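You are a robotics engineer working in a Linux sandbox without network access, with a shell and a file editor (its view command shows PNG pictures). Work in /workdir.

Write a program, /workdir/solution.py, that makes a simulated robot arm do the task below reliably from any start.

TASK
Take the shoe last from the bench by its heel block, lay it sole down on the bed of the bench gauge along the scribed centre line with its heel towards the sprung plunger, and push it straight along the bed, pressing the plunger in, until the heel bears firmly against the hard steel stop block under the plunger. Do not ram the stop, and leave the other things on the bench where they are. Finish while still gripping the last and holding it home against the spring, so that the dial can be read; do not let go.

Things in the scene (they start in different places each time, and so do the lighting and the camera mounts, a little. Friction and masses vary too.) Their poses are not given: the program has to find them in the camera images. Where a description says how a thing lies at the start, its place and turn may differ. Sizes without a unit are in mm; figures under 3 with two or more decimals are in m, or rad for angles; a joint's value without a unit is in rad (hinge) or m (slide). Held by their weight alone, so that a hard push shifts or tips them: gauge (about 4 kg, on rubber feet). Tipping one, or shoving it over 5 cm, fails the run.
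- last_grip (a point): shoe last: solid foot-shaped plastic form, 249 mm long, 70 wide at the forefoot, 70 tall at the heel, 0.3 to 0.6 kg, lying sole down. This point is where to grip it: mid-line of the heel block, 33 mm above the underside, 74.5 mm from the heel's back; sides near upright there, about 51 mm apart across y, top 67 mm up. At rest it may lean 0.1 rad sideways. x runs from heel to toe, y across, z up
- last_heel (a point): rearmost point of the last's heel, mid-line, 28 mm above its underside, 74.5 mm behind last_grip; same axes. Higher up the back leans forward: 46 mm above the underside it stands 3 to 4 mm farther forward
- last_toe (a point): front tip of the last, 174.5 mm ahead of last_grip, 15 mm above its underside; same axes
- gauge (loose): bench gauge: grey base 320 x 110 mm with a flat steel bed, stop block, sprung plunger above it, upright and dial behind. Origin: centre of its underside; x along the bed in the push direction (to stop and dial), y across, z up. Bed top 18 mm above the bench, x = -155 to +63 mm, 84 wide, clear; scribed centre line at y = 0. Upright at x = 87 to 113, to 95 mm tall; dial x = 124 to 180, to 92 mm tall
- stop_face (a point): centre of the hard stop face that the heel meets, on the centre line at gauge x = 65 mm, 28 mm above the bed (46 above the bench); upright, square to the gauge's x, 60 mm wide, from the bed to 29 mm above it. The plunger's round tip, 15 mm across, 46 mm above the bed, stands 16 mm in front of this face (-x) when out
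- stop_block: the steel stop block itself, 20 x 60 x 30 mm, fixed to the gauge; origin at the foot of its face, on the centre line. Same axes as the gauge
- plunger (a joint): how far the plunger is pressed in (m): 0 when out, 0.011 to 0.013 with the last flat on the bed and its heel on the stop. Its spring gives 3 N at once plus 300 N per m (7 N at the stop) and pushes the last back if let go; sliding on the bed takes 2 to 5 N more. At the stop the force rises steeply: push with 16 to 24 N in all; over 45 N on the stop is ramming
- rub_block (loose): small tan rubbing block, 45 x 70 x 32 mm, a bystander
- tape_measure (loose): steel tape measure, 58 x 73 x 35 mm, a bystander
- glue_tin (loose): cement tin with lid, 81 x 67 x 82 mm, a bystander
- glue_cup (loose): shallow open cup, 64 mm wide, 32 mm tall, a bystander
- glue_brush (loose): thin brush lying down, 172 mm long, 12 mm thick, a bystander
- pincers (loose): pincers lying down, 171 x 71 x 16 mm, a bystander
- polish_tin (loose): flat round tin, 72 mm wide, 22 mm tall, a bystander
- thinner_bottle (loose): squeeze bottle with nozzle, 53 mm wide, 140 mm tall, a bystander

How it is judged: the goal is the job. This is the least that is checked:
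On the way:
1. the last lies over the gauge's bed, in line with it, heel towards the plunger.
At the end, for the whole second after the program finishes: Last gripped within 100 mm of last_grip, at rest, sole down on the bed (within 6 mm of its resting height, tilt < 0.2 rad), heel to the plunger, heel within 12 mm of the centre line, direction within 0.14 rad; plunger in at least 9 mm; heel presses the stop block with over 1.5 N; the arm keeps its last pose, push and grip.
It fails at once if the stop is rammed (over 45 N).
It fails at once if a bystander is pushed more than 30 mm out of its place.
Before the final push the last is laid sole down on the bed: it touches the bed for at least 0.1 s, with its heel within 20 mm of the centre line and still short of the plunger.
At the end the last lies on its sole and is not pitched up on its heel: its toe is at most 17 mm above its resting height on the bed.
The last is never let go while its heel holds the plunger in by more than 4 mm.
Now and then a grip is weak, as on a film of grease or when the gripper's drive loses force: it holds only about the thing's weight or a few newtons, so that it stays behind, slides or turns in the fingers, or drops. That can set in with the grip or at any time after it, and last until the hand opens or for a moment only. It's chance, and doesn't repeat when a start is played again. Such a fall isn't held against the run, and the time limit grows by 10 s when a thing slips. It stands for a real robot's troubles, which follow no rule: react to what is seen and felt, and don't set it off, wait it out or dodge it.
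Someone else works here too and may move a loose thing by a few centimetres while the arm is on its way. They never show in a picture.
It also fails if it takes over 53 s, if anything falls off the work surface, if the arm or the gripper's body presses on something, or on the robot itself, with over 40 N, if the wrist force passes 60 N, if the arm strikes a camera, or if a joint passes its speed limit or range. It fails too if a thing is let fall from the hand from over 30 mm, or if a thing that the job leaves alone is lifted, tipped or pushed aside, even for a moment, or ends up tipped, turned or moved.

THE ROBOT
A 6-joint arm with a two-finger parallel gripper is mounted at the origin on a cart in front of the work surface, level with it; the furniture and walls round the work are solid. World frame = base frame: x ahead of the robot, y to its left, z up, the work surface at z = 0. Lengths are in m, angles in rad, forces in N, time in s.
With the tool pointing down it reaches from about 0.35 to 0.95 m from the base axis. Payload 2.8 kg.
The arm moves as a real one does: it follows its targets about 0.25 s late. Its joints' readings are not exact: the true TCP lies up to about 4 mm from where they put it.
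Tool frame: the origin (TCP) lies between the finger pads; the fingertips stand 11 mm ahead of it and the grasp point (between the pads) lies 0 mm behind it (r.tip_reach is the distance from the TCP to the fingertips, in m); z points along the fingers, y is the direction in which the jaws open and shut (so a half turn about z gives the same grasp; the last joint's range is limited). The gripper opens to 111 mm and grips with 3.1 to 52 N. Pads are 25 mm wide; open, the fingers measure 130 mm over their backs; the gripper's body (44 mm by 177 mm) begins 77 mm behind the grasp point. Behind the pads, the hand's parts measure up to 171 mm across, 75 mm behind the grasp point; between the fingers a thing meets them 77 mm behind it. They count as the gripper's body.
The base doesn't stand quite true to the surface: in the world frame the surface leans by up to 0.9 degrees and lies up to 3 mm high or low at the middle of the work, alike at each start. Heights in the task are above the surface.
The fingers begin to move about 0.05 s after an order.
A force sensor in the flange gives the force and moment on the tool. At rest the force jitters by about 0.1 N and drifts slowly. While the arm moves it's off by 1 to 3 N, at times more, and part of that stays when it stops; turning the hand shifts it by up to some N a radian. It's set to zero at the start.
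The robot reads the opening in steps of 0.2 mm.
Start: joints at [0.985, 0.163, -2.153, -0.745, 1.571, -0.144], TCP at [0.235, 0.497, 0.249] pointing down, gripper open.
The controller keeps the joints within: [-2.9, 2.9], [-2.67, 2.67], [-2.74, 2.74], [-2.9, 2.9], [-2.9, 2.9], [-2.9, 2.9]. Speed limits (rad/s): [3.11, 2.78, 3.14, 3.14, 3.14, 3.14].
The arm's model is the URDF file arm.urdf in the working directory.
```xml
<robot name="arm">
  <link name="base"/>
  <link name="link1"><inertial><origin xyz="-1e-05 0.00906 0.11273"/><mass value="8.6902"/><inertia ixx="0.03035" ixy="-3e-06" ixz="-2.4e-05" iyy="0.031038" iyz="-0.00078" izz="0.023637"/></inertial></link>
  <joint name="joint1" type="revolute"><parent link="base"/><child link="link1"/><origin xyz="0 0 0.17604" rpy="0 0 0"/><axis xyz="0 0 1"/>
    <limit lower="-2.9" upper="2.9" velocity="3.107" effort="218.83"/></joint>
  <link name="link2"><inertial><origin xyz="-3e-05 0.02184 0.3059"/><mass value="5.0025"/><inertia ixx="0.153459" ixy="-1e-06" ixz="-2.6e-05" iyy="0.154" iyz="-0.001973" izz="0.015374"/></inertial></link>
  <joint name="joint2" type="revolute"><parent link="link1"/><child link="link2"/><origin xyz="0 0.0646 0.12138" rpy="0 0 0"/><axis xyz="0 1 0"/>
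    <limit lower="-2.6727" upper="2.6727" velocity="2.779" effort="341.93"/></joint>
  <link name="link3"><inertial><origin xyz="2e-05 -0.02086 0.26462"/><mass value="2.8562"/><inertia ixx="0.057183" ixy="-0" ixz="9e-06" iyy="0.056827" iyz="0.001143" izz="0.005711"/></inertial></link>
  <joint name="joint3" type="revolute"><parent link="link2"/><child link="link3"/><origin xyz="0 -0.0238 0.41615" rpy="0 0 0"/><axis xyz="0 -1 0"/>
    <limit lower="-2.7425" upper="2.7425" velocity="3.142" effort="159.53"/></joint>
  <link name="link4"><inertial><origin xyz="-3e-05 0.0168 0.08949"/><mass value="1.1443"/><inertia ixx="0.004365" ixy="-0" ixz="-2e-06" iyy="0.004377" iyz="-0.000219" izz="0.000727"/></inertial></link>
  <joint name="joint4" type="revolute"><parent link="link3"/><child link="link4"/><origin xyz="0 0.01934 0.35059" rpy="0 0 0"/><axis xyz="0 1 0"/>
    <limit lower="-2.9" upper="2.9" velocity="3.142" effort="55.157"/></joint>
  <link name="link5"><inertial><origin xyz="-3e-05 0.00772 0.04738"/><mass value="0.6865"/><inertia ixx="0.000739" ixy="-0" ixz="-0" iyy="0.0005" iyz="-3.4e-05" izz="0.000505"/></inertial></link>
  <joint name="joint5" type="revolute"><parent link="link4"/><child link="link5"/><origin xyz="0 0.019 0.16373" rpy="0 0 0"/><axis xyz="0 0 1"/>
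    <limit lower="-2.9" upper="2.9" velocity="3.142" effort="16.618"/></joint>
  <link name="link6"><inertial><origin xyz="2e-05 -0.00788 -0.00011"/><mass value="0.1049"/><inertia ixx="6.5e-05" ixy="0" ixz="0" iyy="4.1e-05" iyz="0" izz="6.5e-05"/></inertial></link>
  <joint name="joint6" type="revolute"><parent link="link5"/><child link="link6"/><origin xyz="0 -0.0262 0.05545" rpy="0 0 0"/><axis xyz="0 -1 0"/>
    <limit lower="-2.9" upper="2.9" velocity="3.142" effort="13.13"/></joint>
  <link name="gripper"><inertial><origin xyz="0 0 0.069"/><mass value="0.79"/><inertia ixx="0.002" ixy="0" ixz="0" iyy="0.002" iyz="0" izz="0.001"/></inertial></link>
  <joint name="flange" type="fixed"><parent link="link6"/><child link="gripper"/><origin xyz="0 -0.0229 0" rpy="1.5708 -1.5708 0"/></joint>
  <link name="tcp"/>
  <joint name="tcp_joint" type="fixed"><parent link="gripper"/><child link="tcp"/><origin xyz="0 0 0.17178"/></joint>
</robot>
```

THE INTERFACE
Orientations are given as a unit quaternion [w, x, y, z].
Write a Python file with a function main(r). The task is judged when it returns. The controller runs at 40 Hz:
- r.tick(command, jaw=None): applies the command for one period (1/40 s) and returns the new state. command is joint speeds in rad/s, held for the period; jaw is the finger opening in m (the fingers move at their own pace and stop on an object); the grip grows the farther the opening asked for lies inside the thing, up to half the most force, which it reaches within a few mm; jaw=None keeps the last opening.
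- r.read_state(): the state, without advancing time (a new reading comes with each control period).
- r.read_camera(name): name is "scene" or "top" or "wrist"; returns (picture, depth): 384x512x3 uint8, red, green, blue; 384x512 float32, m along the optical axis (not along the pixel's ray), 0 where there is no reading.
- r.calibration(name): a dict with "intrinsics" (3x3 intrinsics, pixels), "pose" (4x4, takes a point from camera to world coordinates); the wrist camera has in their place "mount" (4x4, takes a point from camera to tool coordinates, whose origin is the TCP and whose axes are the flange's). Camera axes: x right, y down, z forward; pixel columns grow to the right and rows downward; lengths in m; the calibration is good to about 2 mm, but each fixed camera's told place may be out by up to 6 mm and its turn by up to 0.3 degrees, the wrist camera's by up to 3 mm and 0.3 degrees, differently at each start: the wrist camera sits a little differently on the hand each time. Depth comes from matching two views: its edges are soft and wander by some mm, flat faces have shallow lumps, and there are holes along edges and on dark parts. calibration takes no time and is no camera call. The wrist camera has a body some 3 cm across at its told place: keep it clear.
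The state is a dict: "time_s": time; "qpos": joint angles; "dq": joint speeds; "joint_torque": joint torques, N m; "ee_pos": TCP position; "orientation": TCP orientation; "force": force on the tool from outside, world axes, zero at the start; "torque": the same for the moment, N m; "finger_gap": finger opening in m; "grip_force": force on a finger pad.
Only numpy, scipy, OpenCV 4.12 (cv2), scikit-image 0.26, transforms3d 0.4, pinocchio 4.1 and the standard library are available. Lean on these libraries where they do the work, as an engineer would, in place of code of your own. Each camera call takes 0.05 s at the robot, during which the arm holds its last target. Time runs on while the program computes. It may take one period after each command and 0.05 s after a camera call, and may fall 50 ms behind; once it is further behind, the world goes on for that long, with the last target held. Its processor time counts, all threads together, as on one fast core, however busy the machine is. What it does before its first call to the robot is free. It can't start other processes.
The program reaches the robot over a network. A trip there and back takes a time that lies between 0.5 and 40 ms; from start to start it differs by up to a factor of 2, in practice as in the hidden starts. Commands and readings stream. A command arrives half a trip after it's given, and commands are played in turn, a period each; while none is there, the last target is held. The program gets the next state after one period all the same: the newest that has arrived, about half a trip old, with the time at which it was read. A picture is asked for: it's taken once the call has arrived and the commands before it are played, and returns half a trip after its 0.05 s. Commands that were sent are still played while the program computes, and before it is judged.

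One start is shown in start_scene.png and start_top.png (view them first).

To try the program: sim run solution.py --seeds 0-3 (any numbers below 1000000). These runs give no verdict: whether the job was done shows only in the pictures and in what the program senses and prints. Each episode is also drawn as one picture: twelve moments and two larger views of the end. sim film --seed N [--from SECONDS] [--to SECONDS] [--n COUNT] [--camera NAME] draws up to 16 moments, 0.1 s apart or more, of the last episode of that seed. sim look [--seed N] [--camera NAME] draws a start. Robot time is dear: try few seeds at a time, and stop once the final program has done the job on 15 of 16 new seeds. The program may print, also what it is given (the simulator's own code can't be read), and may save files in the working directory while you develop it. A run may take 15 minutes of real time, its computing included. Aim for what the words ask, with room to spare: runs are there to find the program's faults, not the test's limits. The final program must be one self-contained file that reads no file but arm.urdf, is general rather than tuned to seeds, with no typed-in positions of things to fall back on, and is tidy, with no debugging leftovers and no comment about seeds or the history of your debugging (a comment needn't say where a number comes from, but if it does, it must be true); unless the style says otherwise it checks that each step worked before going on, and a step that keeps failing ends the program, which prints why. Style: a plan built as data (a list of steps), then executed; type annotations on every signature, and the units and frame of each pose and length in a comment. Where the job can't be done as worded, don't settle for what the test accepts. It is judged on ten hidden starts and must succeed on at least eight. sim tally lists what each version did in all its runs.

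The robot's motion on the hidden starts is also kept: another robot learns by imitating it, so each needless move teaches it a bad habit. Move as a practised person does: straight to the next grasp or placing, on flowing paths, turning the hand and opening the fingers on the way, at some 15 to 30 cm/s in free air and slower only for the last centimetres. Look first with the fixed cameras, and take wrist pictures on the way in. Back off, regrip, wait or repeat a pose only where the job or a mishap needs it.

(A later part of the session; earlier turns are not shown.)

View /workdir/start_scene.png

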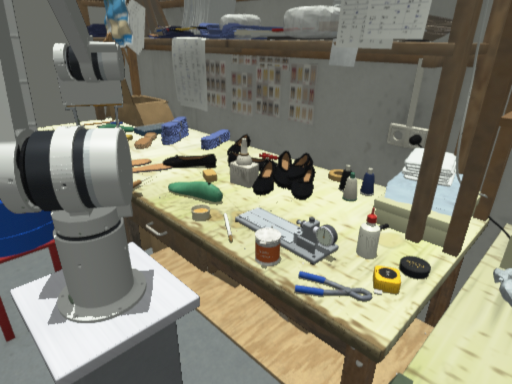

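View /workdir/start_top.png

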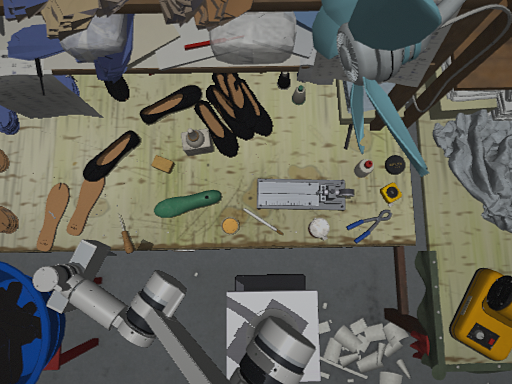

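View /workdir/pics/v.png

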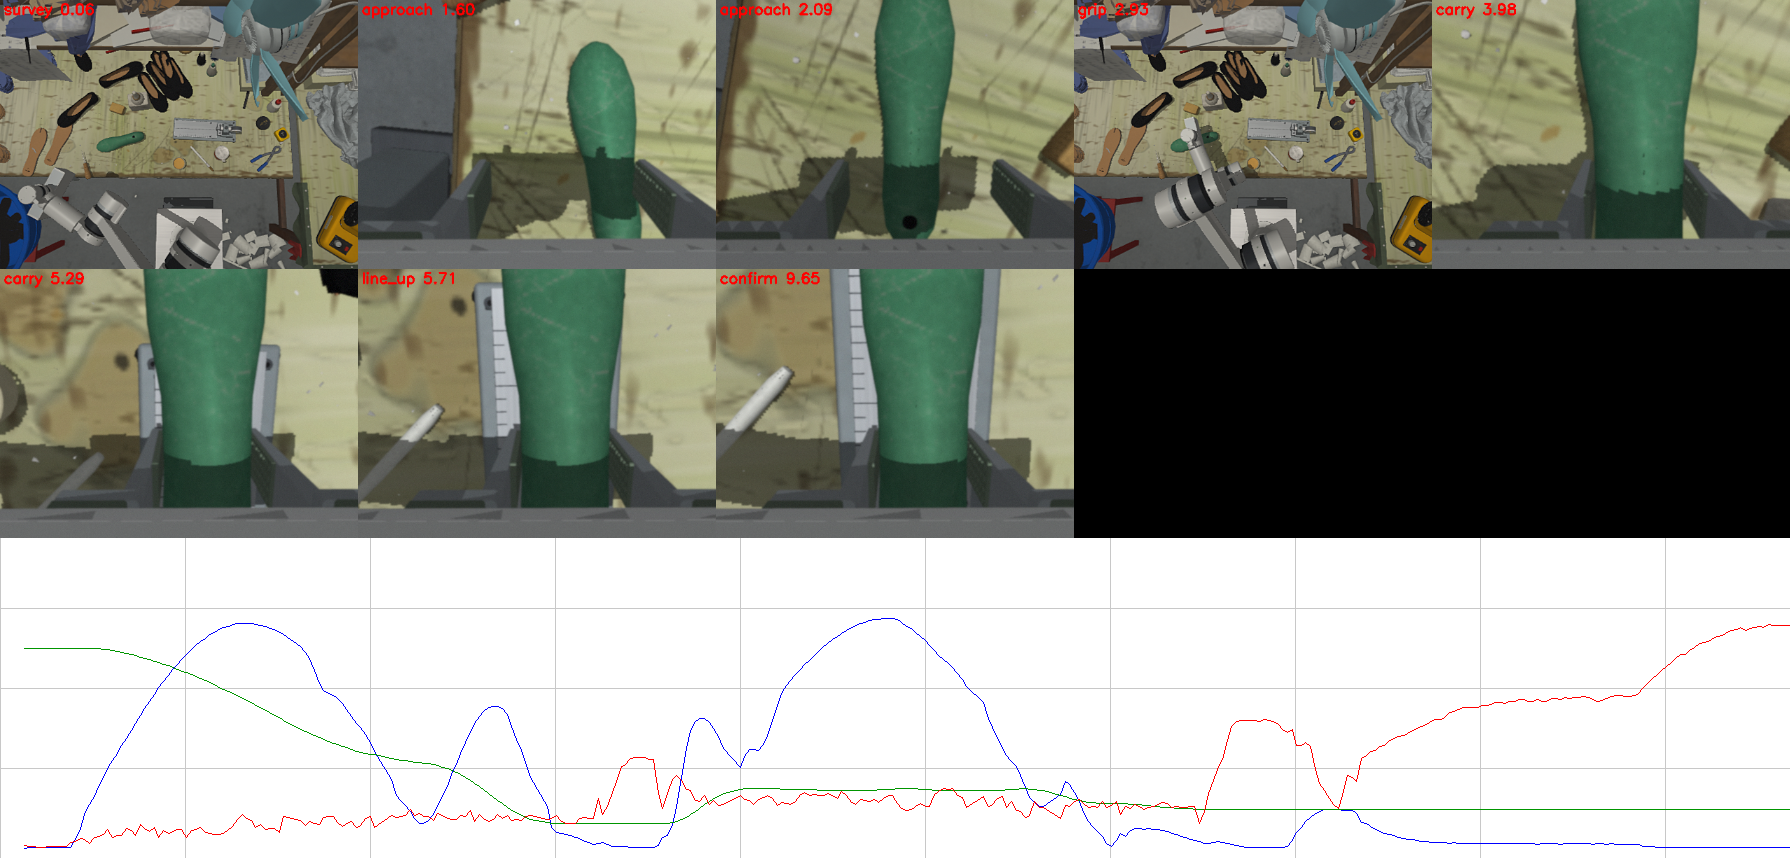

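```bash
cd /workdir; cat > j.py <<'E'
import pickle,numpy as np,sys
np.set_printoptions(precision=1,suppress=True,linewidth=220,floatmode='fixed')
for f,a in(('data/run_1799225545.590.pkl',5.7),('data/run_1799225542.129.pkl',5.9)):
    L,P,G=pickle.load(open(f,'rb'));qc=L[0][3]['qpos']+np.cumsum([l[1] for l in L],0)/40
    for i in range(0,len(L),3):
        s=L[i][3]
        if s['time_s']>a:print('%.2f'%s['time_s'],'cmd',(qc[i]-qc[-1])*1e3,'q',(s['qpos']-qc[-1])*1e3,'tq',s['joint_torque'],'F',s['force']@G[:3,:3])
    print()
E
python j.py
```

```text
5.78 cmd [ 61.4  -4.5 -19.8 -41.7   8.8  49.0] q [ 62.9 -23.0 -19.5 -27.3  10.0  53.5] tq [-13.9 -24.8  11.2  -9.8   1.2  -0.7] F [ 0.7 -1.9 -4.8]
5.86 cmd [ 63.4  -3.9 -14.0 -25.8   5.1  56.1] q [ 62.1 -11.7 -19.5 -35.7  10.0  50.1] tq [-14.1 -31.5  10.2  -9.8   1.1  -0.7] F [-0.0 -1.9 -5.3]
5.93 cmd [ 65.4  -2.8  -8.1 -10.3   1.6  63.3] q [ 61.8  -6.9 -19.5 -38.9  10.1  49.3] tq [-13.2 -23.3  13.3  -9.1   0.8  -0.6] F [-0.2 -1.6 -4.8]
6.01 cmd [66.3 -1.0 -5.5 -5.0  0.2 66.3] q [ 61.8  -6.0 -19.5 -38.9  10.1  49.3] tq [ -8.7 -13.2  21.6  -3.6  -0.1   0.6] F [-0.1 -2.3 -4.9]
6.08 cmd [66.3  0.4 -5.4 -6.3  0.2 66.3] q [ 61.8  -6.0 -16.6 -35.3   9.5  53.8] tq [-3.3 -6.0 19.7 -0.1 -1.0  0.6] F [-1.0 -1.9 -4.7]
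6.16 cmd [66.3  1.8 -5.3 -7.7  0.2 66.3] q [ 61.8  -5.5 -11.8 -24.0   5.8  58.2] tq [ 1.3 -4.9 18.2 -1.4 -0.7  0.7] F [-0.3 -2.2 -4.7]
6.23 cmd [66.3  3.2 -5.2 -9.0  0.2 66.3] q [ 61.8  -3.7  -8.7 -17.1   3.8  61.4] tq [ 5.4 -8.3 18.4 -1.3 -0.8  0.7] F [ 0.4 -2.3 -4.7]
6.31 cmd [ 66.3   4.7  -5.0 -10.3   0.2  66.3] q [ 61.8  -1.4  -7.0 -13.4   2.5  63.4] tq [  9.4 -10.6  18.7  -1.3  -0.8   0.7] F [-0.1 -2.5 -4.9]
6.38 cmd [ 66.3   6.1  -4.9 -11.6   0.2  66.3] q [ 61.8   0.6  -6.0 -11.8   1.7  64.5] tq [ 13.5 -11.2  18.8  -1.3  -0.8   0.7] F [-0.1 -1.9 -4.7]
6.46 cmd [ 66.3   7.5  -4.8 -12.9   0.2  66.3] q [ 61.8   2.2  -5.4 -11.5   1.2  65.2] tq [ 17.5 -10.8  18.8  -1.3  -0.8   0.7] F [-0.1 -2.1 -4.7]
6.53 cmd [ 66.3   8.9  -4.7 -14.2   0.2  66.3] q [ 62.3   3.5  -4.6 -11.7   0.1  65.6] tq [16.6 -7.7 17.3 -1.7 -0.5  0.7] F [ 1.5 -4.2  5.1]
6.61 cmd [ 64.9   6.3  -4.9 -11.7   0.2  64.9] q [ 63.4   4.2  -3.6 -11.8  -0.6  65.8] tq [15.5 -3.2 15.6 -2.5 -0.3  0.7] F [ 2.3 -4.5  9.9]
6.68 cmd [ 61.5   5.9  -4.8 -11.2   0.2  61.5] q [ 63.9   4.8  -2.9 -11.9  -0.9  65.9] tq [15.5 -3.9 14.9 -2.8 -0.2  0.7] F [ 2.4 -5.6 14.6]
6.76 cmd [ 56.0   5.2  -4.6 -10.3   0.2  56.0] q [ 63.9   4.8  -2.8 -11.9  -0.9  65.8] tq [11.6 -4.5 15.3 -2.7 -0.2  0.5] F [ 2.0 -6.2 14.6]
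6.83 cmd [49.1  4.6 -4.3 -9.3  0.2 49.1] q [ 63.9   4.8  -2.8 -11.9  -0.9  65.8] tq [ 2.2 -6.7 15.5 -2.3 -0.2 -0.3] F [ 1.8 -6.5 14.6]
6.91 cmd [42.3  3.9 -4.0 -8.3  0.1 42.3] q [ 63.9   4.8  -2.8 -11.9  -0.9  64.4] tq [-12.7  -9.3  15.8  -1.9  -0.2  -0.8] F [ 1.8 -5.8 14.3]
6.98 cmd [35.5  3.3 -3.5 -7.2  0.1 35.5] q [ 63.1   4.8  -2.8 -11.9  -0.3  59.7] tq [-21.0 -12.1  16.3  -1.2  -0.2  -0.8] F [-4.8 -4.4 13.3]
7.06 cmd [28.9  2.8 -3.0 -6.1  0.1 28.9] q [ 59.6   4.8  -2.8 -11.9  -0.3  54.1] tq [-21.1 -15.1  16.9  -0.5  -0.2  -0.7] F [-4.4 -2.4 12.2]
7.13 cmd [24.0  2.4 -2.6 -5.2  0.1 24.0] q [ 53.9   4.9  -2.2 -11.7  -0.4  48.0] tq [-19.0 -18.0  15.5   0.2  -0.2  -0.7] F [-3.4 -2.6  6.9]
7.21 cmd [20.7  2.1 -2.3 -4.6  0.1 20.7] q [ 47.4   4.9  -2.0 -11.7  -0.5  41.7] tq [-16.9 -20.6  16.4   1.0  -0.2  -0.7] F [-2.8 -2.2  4.1]
7.28 cmd [18.5  2.0 -2.1 -4.2  0.1 18.5] q [ 40.9   4.8  -1.6 -10.8  -0.4  35.2] tq [-17.2 -24.4  15.8   1.2  -0.2  -0.6] F [-3.4 -1.9  8.2]
7.36 cmd [17.1  1.8 -1.9 -3.9  0.1 17.1] q [ 35.1   4.9  -1.1 -10.1   0.1  30.5] tq [-16.5 -25.9  15.5   1.3  -0.3  -0.7] F [-6.7 -2.1  8.7]
7.43 cmd [16.1  1.5 -1.9 -3.5  0.1 16.1] q [31.3  4.8 -0.7 -9.5  0.6 26.6] tq [-18.3 -27.1  15.5   1.5  -0.5  -0.7] F [-7.5 -2.1  9.4]
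7.51 cmd [15.1  1.1 -1.8 -3.0  0.1 15.1] q [28.6  4.8 -0.5 -9.1  0.9 23.8] tq [-19.0 -28.3  15.5   1.6  -0.6  -0.7] F [-8.6 -2.1 10.1]
7.58 cmd [14.2  0.7 -1.7 -2.6  0.0 14.2] q [26.7  4.8 -0.3 -8.8  1.2 21.7] tq [-19.5 -29.8  15.4   1.7  -0.7  -0.7] F [-8.9 -1.7 10.7]
7.66 cmd [13.3  0.3 -1.6 -2.1  0.0 13.3] q [25.2  4.8 -0.1 -8.5  1.4 20.1] tq [-19.9 -31.4  15.3   1.8  -0.8  -0.7] F [-9.4 -2.1 11.4]
7.73 cmd [12.5 -0.1 -1.6 -1.6  0.0 12.5] q [24.1  4.8  0.1 -8.2  1.6 18.7] tq [-20.3 -33.1  15.2   1.9  -0.8  -0.7] F [-10.0  -2.1  12.1]
7.81 cmd [11.7 -0.1 -1.5 -1.5  0.0 11.7] q [23.1  4.8  0.3 -8.0  1.8 17.6] tq [-20.5 -35.1  15.0   2.1  -0.9  -0.7] F [-10.1  -1.9  12.6]
7.88 cmd [10.9 -0.1 -1.4 -1.4  0.0 10.9] q [22.2  4.8  0.4 -7.7  2.0 16.7] tq [-20.7 -36.5  14.9   2.2  -0.9  -0.7] F [-10.1  -2.2  13.9]
7.96 cmd [10.1 -0.1 -1.3 -1.3  0.0 10.1] q [21.4  4.8  0.5 -7.5  2.2 15.7] tq [-20.9 -37.2  14.8   2.3  -1.0  -0.7] F [-10.4  -2.3  14.0]
8.03 cmd [ 9.3 -0.1 -1.2 -1.2  0.0  9.3] q [20.6  4.8  0.7 -7.3  2.3 14.9] tq [-21.1 -37.5  14.8   2.3  -1.0  -0.7] F [-10.4  -2.3  14.3]
8.11 cmd [ 8.6 -0.1 -1.1 -1.1  0.0  8.6] q [19.8  4.8  0.8 -7.2  2.4 14.1] tq [-21.1 -37.7  14.7   2.3  -1.1  -0.7] F [-10.8  -2.0  14.5]
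8.18 cmd [ 7.9 -0.1 -1.0 -1.0  0.0  7.9] q [19.0  4.8  0.9 -7.0  2.4 13.3] tq [-21.2 -37.8  14.7   2.3  -1.1  -0.7] F [-10.9  -2.1  14.6]
8.26 cmd [ 7.1 -0.1 -0.9 -0.9  0.0  7.1] q [18.3  4.8  1.0 -6.9  2.5 12.5] tq [-21.3 -37.8  14.7   2.3  -1.1  -0.7] F [-10.9  -2.0  14.7]
8.33 cmd [ 6.4 -0.0 -0.8 -0.8  0.0  6.4] q [17.6  4.8  1.0 -6.8  2.6 11.7] tq [-21.4 -37.8  14.7   2.3  -1.2  -0.7] F [-10.5  -2.3  14.9]
8.41 cmd [ 5.6 -0.0 -0.7 -0.7  0.0  5.6] q [16.8  4.8  1.1 -6.7  2.7 11.0] tq [-21.4 -37.8  14.8   2.3  -1.2  -0.7] F [-11.0  -2.7  14.8]
8.48 cmd [ 4.9 -0.0 -0.7 -0.7  0.0  4.9] q [16.1  4.8  1.2 -6.6  2.7 10.3] tq [-21.5 -37.8  14.8   2.3  -1.2  -0.7] F [-11.1  -2.4  14.9]
8.56 cmd [ 4.2 -0.0 -0.6 -0.6  0.0  4.2] q [15.4  4.8  1.3 -6.5  2.8  9.5] tq [-21.6 -37.7  14.8   2.3  -1.2  -0.8] F [-11.5  -2.3  14.9]
8.63 cmd [ 3.6 -0.0 -0.5 -0.5  0.0  3.6] q [14.7  4.8  1.4 -6.4  2.8  8.8] tq [-21.6 -37.7  14.9   2.3  -1.3  -0.7] F [-11.2  -2.5  14.3]
8.71 cmd [ 2.8 -0.0 -0.4 -0.4  0.0  2.8] q [14.0  4.8  1.4 -6.3  2.9  8.1] tq [-21.7 -37.7  14.9   2.3  -1.3  -0.8] F [-11.4  -2.5  14.9]
8.78 cmd [ 2.1 -0.0 -0.3 -0.3  0.0  2.1] q [13.3  4.8  1.5 -6.2  3.0  7.4] tq [-21.8 -37.7  14.9   2.3  -1.3  -0.7] F [-11.9  -2.2  14.6]
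8.86 cmd [ 1.5 -0.0 -0.2 -0.2  0.0  1.5] q [12.6  4.8  1.6 -6.1  3.1  6.7] tq [-21.9 -37.7  15.0   2.3  -1.4  -0.7] F [-12.3  -2.6  14.7]
8.93 cmd [ 1.0 -0.0 -0.1 -0.1  0.0  1.0] q [12.1  4.8  1.6 -6.0  4.0  6.0] tq [-22.8 -37.7  15.2   2.3  -1.7  -0.7] F [-13.9  -3.3  15.7]
9.01 cmd [ 0.7 -0.0 -0.1 -0.1  0.0  0.7] q [11.7  4.8  1.6 -5.9  4.8  5.4] tq [-23.6 -37.6  15.4   2.3  -2.0  -0.8] F [-15.1  -3.5  16.6]
9.08 cmd [ 0.4 -0.0 -0.1 -0.1  0.0  0.4] q [11.3  4.8  1.6 -5.9  5.5  4.8] tq [-24.3 -37.6  15.5   2.3  -2.2  -0.8] F [-16.3  -4.2  17.3]
9.16 cmd [ 0.2 -0.0 -0.0 -0.0  0.0  0.2] q [11.0  4.8  1.6 -5.8  6.0  4.3] tq [-24.8 -37.6  15.7   2.3  -2.4  -0.8] F [-17.4  -4.0  17.7]
9.23 cmd [ 0.1 -0.0 -0.0 -0.0  0.0  0.1] q [10.8  4.8  1.6 -5.8  6.4  4.0] tq [-25.2 -37.6  15.8   2.3  -2.5  -0.8] F [-17.9  -4.3  18.1]
9.31 cmd [-0.0  0.0  0.0  0.0 -0.0 -0.0] q [10.6  4.8  1.6 -5.7  6.8  3.7] tq [-25.6 -37.6  15.9   2.4  -2.6  -0.8] F [-18.4  -4.4  18.6]
9.38 cmd [-0.0  0.0  0.0  0.0 -0.0 -0.0] q [10.5  4.8  1.6 -5.7  7.0  3.5] tq [-25.9 -37.6  15.9   2.3  -2.7  -0.8] F [-19.3  -4.4  18.8]
9.46 cmd [-0.0  0.0  0.0  0.0 -0.0 -0.0] q [10.4  4.8  1.6 -5.7  7.1  3.3] tq [-26.0 -37.6  16.0   2.4  -2.7  -0.8] F [-19.4  -4.5  18.9]
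9.53 cmd [-0.0  0.0  0.0  0.0 -0.0 -0.0] q [10.4  4.8  1.6 -5.7  7.2  3.2] tq [-26.3 -37.5  16.0   2.4  -2.7  -0.9] F [-19.7  -4.3  18.8]
9.68 cmd [0.0 0.0 0.0 0.0 0.0 0.0] q [10.3  4.8  1.6 -5.7  7.2  3.2] tq [-26.4 -37.5  16.0   2.4  -2.7  -0.9] F [-19.8  -4.7  19.0]

5.94 cmd [ 45.6  -7.8 -33.8 -26.3   0.4  45.6] q [ 45.0 -18.6 -33.1 -14.2  -0.1  46.3] tq [-12.2 -15.0  20.1  -9.8  -0.6  -0.7] F [-2.1  1.8 -5.6]
6.02 cmd [ 45.6  -6.5 -33.7 -27.4   0.4  45.6] q [ 45.0 -13.7 -33.1 -18.6  -0.1  46.0] tq [-11.7 -18.4  19.9  -9.9  -0.5  -0.7] F [-2.2  2.0 -6.0]
6.09 cmd [ 45.6  -5.2 -33.6 -28.6   0.4  45.6] q [ 45.0 -10.8 -33.1 -21.9  -0.1  45.8] tq [-11.2 -16.8  19.9  -9.8  -0.5  -0.7] F [-1.9  2.4 -5.7]
6.17 cmd [ 45.6  -3.9 -33.5 -29.8   0.4  45.6] q [ 45.0  -9.2 -33.1 -24.4  -0.1  45.7] tq [-10.6 -13.9  19.9  -9.8  -0.4  -0.7] F [-1.7  1.9 -5.7]
6.24 cmd [ 45.6  -2.6 -33.4 -31.0   0.4  45.6] q [ 45.0  -8.0 -33.1 -26.4  -0.1  45.7] tq [-10.1 -11.9  20.1  -9.7  -0.3  -0.7] F [-2.1  1.8 -4.9]
6.32 cmd [ 45.6  -1.3 -33.3 -32.2   0.4  45.6] q [ 45.0  -6.9 -33.0 -28.5  -0.1  45.6] tq [ -9.6 -10.4  20.3  -9.1  -0.3  -0.7] F [-2.5  0.6 -1.9]
6.39 cmd [ 45.0  -3.0 -33.0 -30.2   0.4  45.0] q [ 45.0  -5.9 -33.0 -30.7  -0.1  45.6] tq [-9.0 -8.3 20.6 -8.4 -0.2 -0.7] F [-3.0 -0.6  3.3]
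6.47 cmd [ 42.7  -2.8 -31.4 -28.9   0.4  42.7] q [ 45.0  -4.8 -33.0 -32.8  -0.1  45.6] tq [-8.7 -7.8 20.9 -7.4 -0.1 -0.7] F [-3.5 -1.6  8.7]
6.54 cmd [ 38.7  -2.5 -28.7 -26.4   0.3  38.7] q [ 45.0  -4.3 -32.3 -33.4  -0.0  45.4] tq [-10.9  -8.0  18.5  -7.3  -0.1  -0.7] F [-3.7 -0.6  6.2]
6.62 cmd [ 33.2  -1.9 -24.8 -23.1   0.3  33.2] q [ 45.0  -4.0 -31.5 -33.3  -0.0  44.5] tq [-17.0  -8.2  19.5  -6.5  -0.1  -0.7] F [-3.2  0.3  2.6]
6.69 cmd [ 27.5  -1.1 -20.7 -19.8   0.2  27.5] q [ 44.3  -3.7 -30.5 -33.3   0.1  42.4] tq [-19.8  -8.9  20.3  -4.4  -0.1  -0.7] F [-3.7  1.7 -0.1]
6.77 cmd [ 21.8  -0.2 -16.6 -16.5   0.2  21.8] q [ 41.0  -3.0 -28.6 -33.2  -0.0  39.1] tq [-18.4 -11.1  21.1  -1.5  -0.1  -0.7] F [-2.2  2.0 -4.3]
6.84 cmd [ 16.2   1.0 -12.3 -13.4   0.1  16.2] q [ 36.1  -2.1 -25.6 -31.0   0.0  34.7] tq [-17.0 -12.3  20.9  -0.8  -0.0  -0.7] F [-3.7  2.2 -3.6]
6.92 cmd [ 11.0   2.1  -8.3 -10.5   0.1  11.0] q [ 30.6  -1.5 -21.6 -26.8   0.0  29.8] tq [-17.0 -10.4  19.9  -0.3  -0.1  -0.8] F [-3.8  1.9 -1.2]
6.99 cmd [ 7.4  2.8 -5.5 -8.3  0.1  7.4] q [ 24.9  -0.9 -17.6 -22.5   0.1  24.5] tq [-16.9  -9.0  19.7  -0.3  -0.0  -0.7] F [-3.5  2.5  0.2]
7.07 cmd [ 4.9  3.2 -3.6 -6.8  0.0  4.9] q [ 19.7  -0.2 -13.7 -18.7   0.4  19.2] tq [-19.0  -8.2  19.9  -0.1  -0.1  -0.7] F [-8.2  2.3  3.7]
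7.14 cmd [ 3.3  3.4 -2.3 -5.8  0.0  3.3] q [ 15.1   0.6 -10.1 -15.7   0.5  14.6] tq [-19.0  -8.5  20.0  -0.1  -0.1  -0.7] F [-9.8  1.8  4.5]
7.22 cmd [ 2.3  3.4 -1.5 -4.9  0.0  2.3] q [ 11.3   1.3  -7.2 -13.5   1.4  10.8] tq [-19.1  -8.8  20.2  -0.1  -0.4  -0.8] F [-10.6   1.7   5.2]
7.29 cmd [ 1.5  3.4 -0.9 -4.3  0.0  1.5] q [  8.3   1.9  -4.9 -11.6   1.6   7.7] tq [-19.3  -8.8  20.3  -0.1  -0.5  -0.8] F [-10.6   1.1   5.6]
7.37 cmd [ 0.7  3.3 -0.3 -3.6  0.0  0.7] q [  6.1   2.2  -3.2 -10.1   1.9   5.5] tq [-19.7  -8.8  20.5  -0.1  -0.6  -0.8] F [-11.3   1.0   6.1]
7.44 cmd [-0.1  3.3  0.3 -2.9 -0.0 -0.1] q [ 4.6  2.4 -2.0 -8.9  2.0  3.8] tq [-20.1  -8.8  20.7  -0.2  -0.6  -0.8] F [-12.4   0.7   5.8]
7.52 cmd [-0.4  3.1  0.6 -2.5 -0.0 -0.4] q [ 3.7  2.4 -1.4 -7.8  3.7  2.7] tq [-22.3  -8.4  22.1  -0.3  -1.3  -0.8] F [-17.0  -1.1   9.8]
7.59 cmd [-0.4  2.7  0.5 -2.2 -0.0 -0.4] q [ 3.2  2.4 -1.0 -7.0  4.7  1.8] tq [-23.9  -8.6  22.8  -0.3  -1.6  -0.9] F [-19.7  -2.5  12.3]
7.67 cmd [-0.2  2.2  0.4 -1.8 -0.0 -0.2] q [ 2.8  2.4 -0.7 -6.4  5.4  1.2] tq [-24.7  -9.4  23.2  -0.3  -1.9  -1.0] F [-21.5  -3.5  14.6]
7.74 cmd [-0.2  1.6  0.3 -1.3 -0.0 -0.2] q [ 2.7  2.4 -0.5 -5.9  5.8  0.7] tq [-25.1 -10.8  23.3  -0.2  -2.0  -0.9] F [-22.6  -3.7  16.2]
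7.82 cmd [-0.2  1.0  0.2 -0.8 -0.0 -0.2] q [ 2.6  2.4 -0.4 -5.6  6.0  0.5] tq [-25.4 -12.8  23.3  -0.1  -2.0  -0.9] F [-23.0  -4.2  17.5]
7.89 cmd [-0.0  0.2  0.1 -0.2 -0.0 -0.0] q [ 2.6  2.4 -0.3 -5.4  6.0  0.4] tq [-25.4 -15.3  23.1   0.1  -2.0  -1.0] F [-23.0  -4.3  18.2]
```

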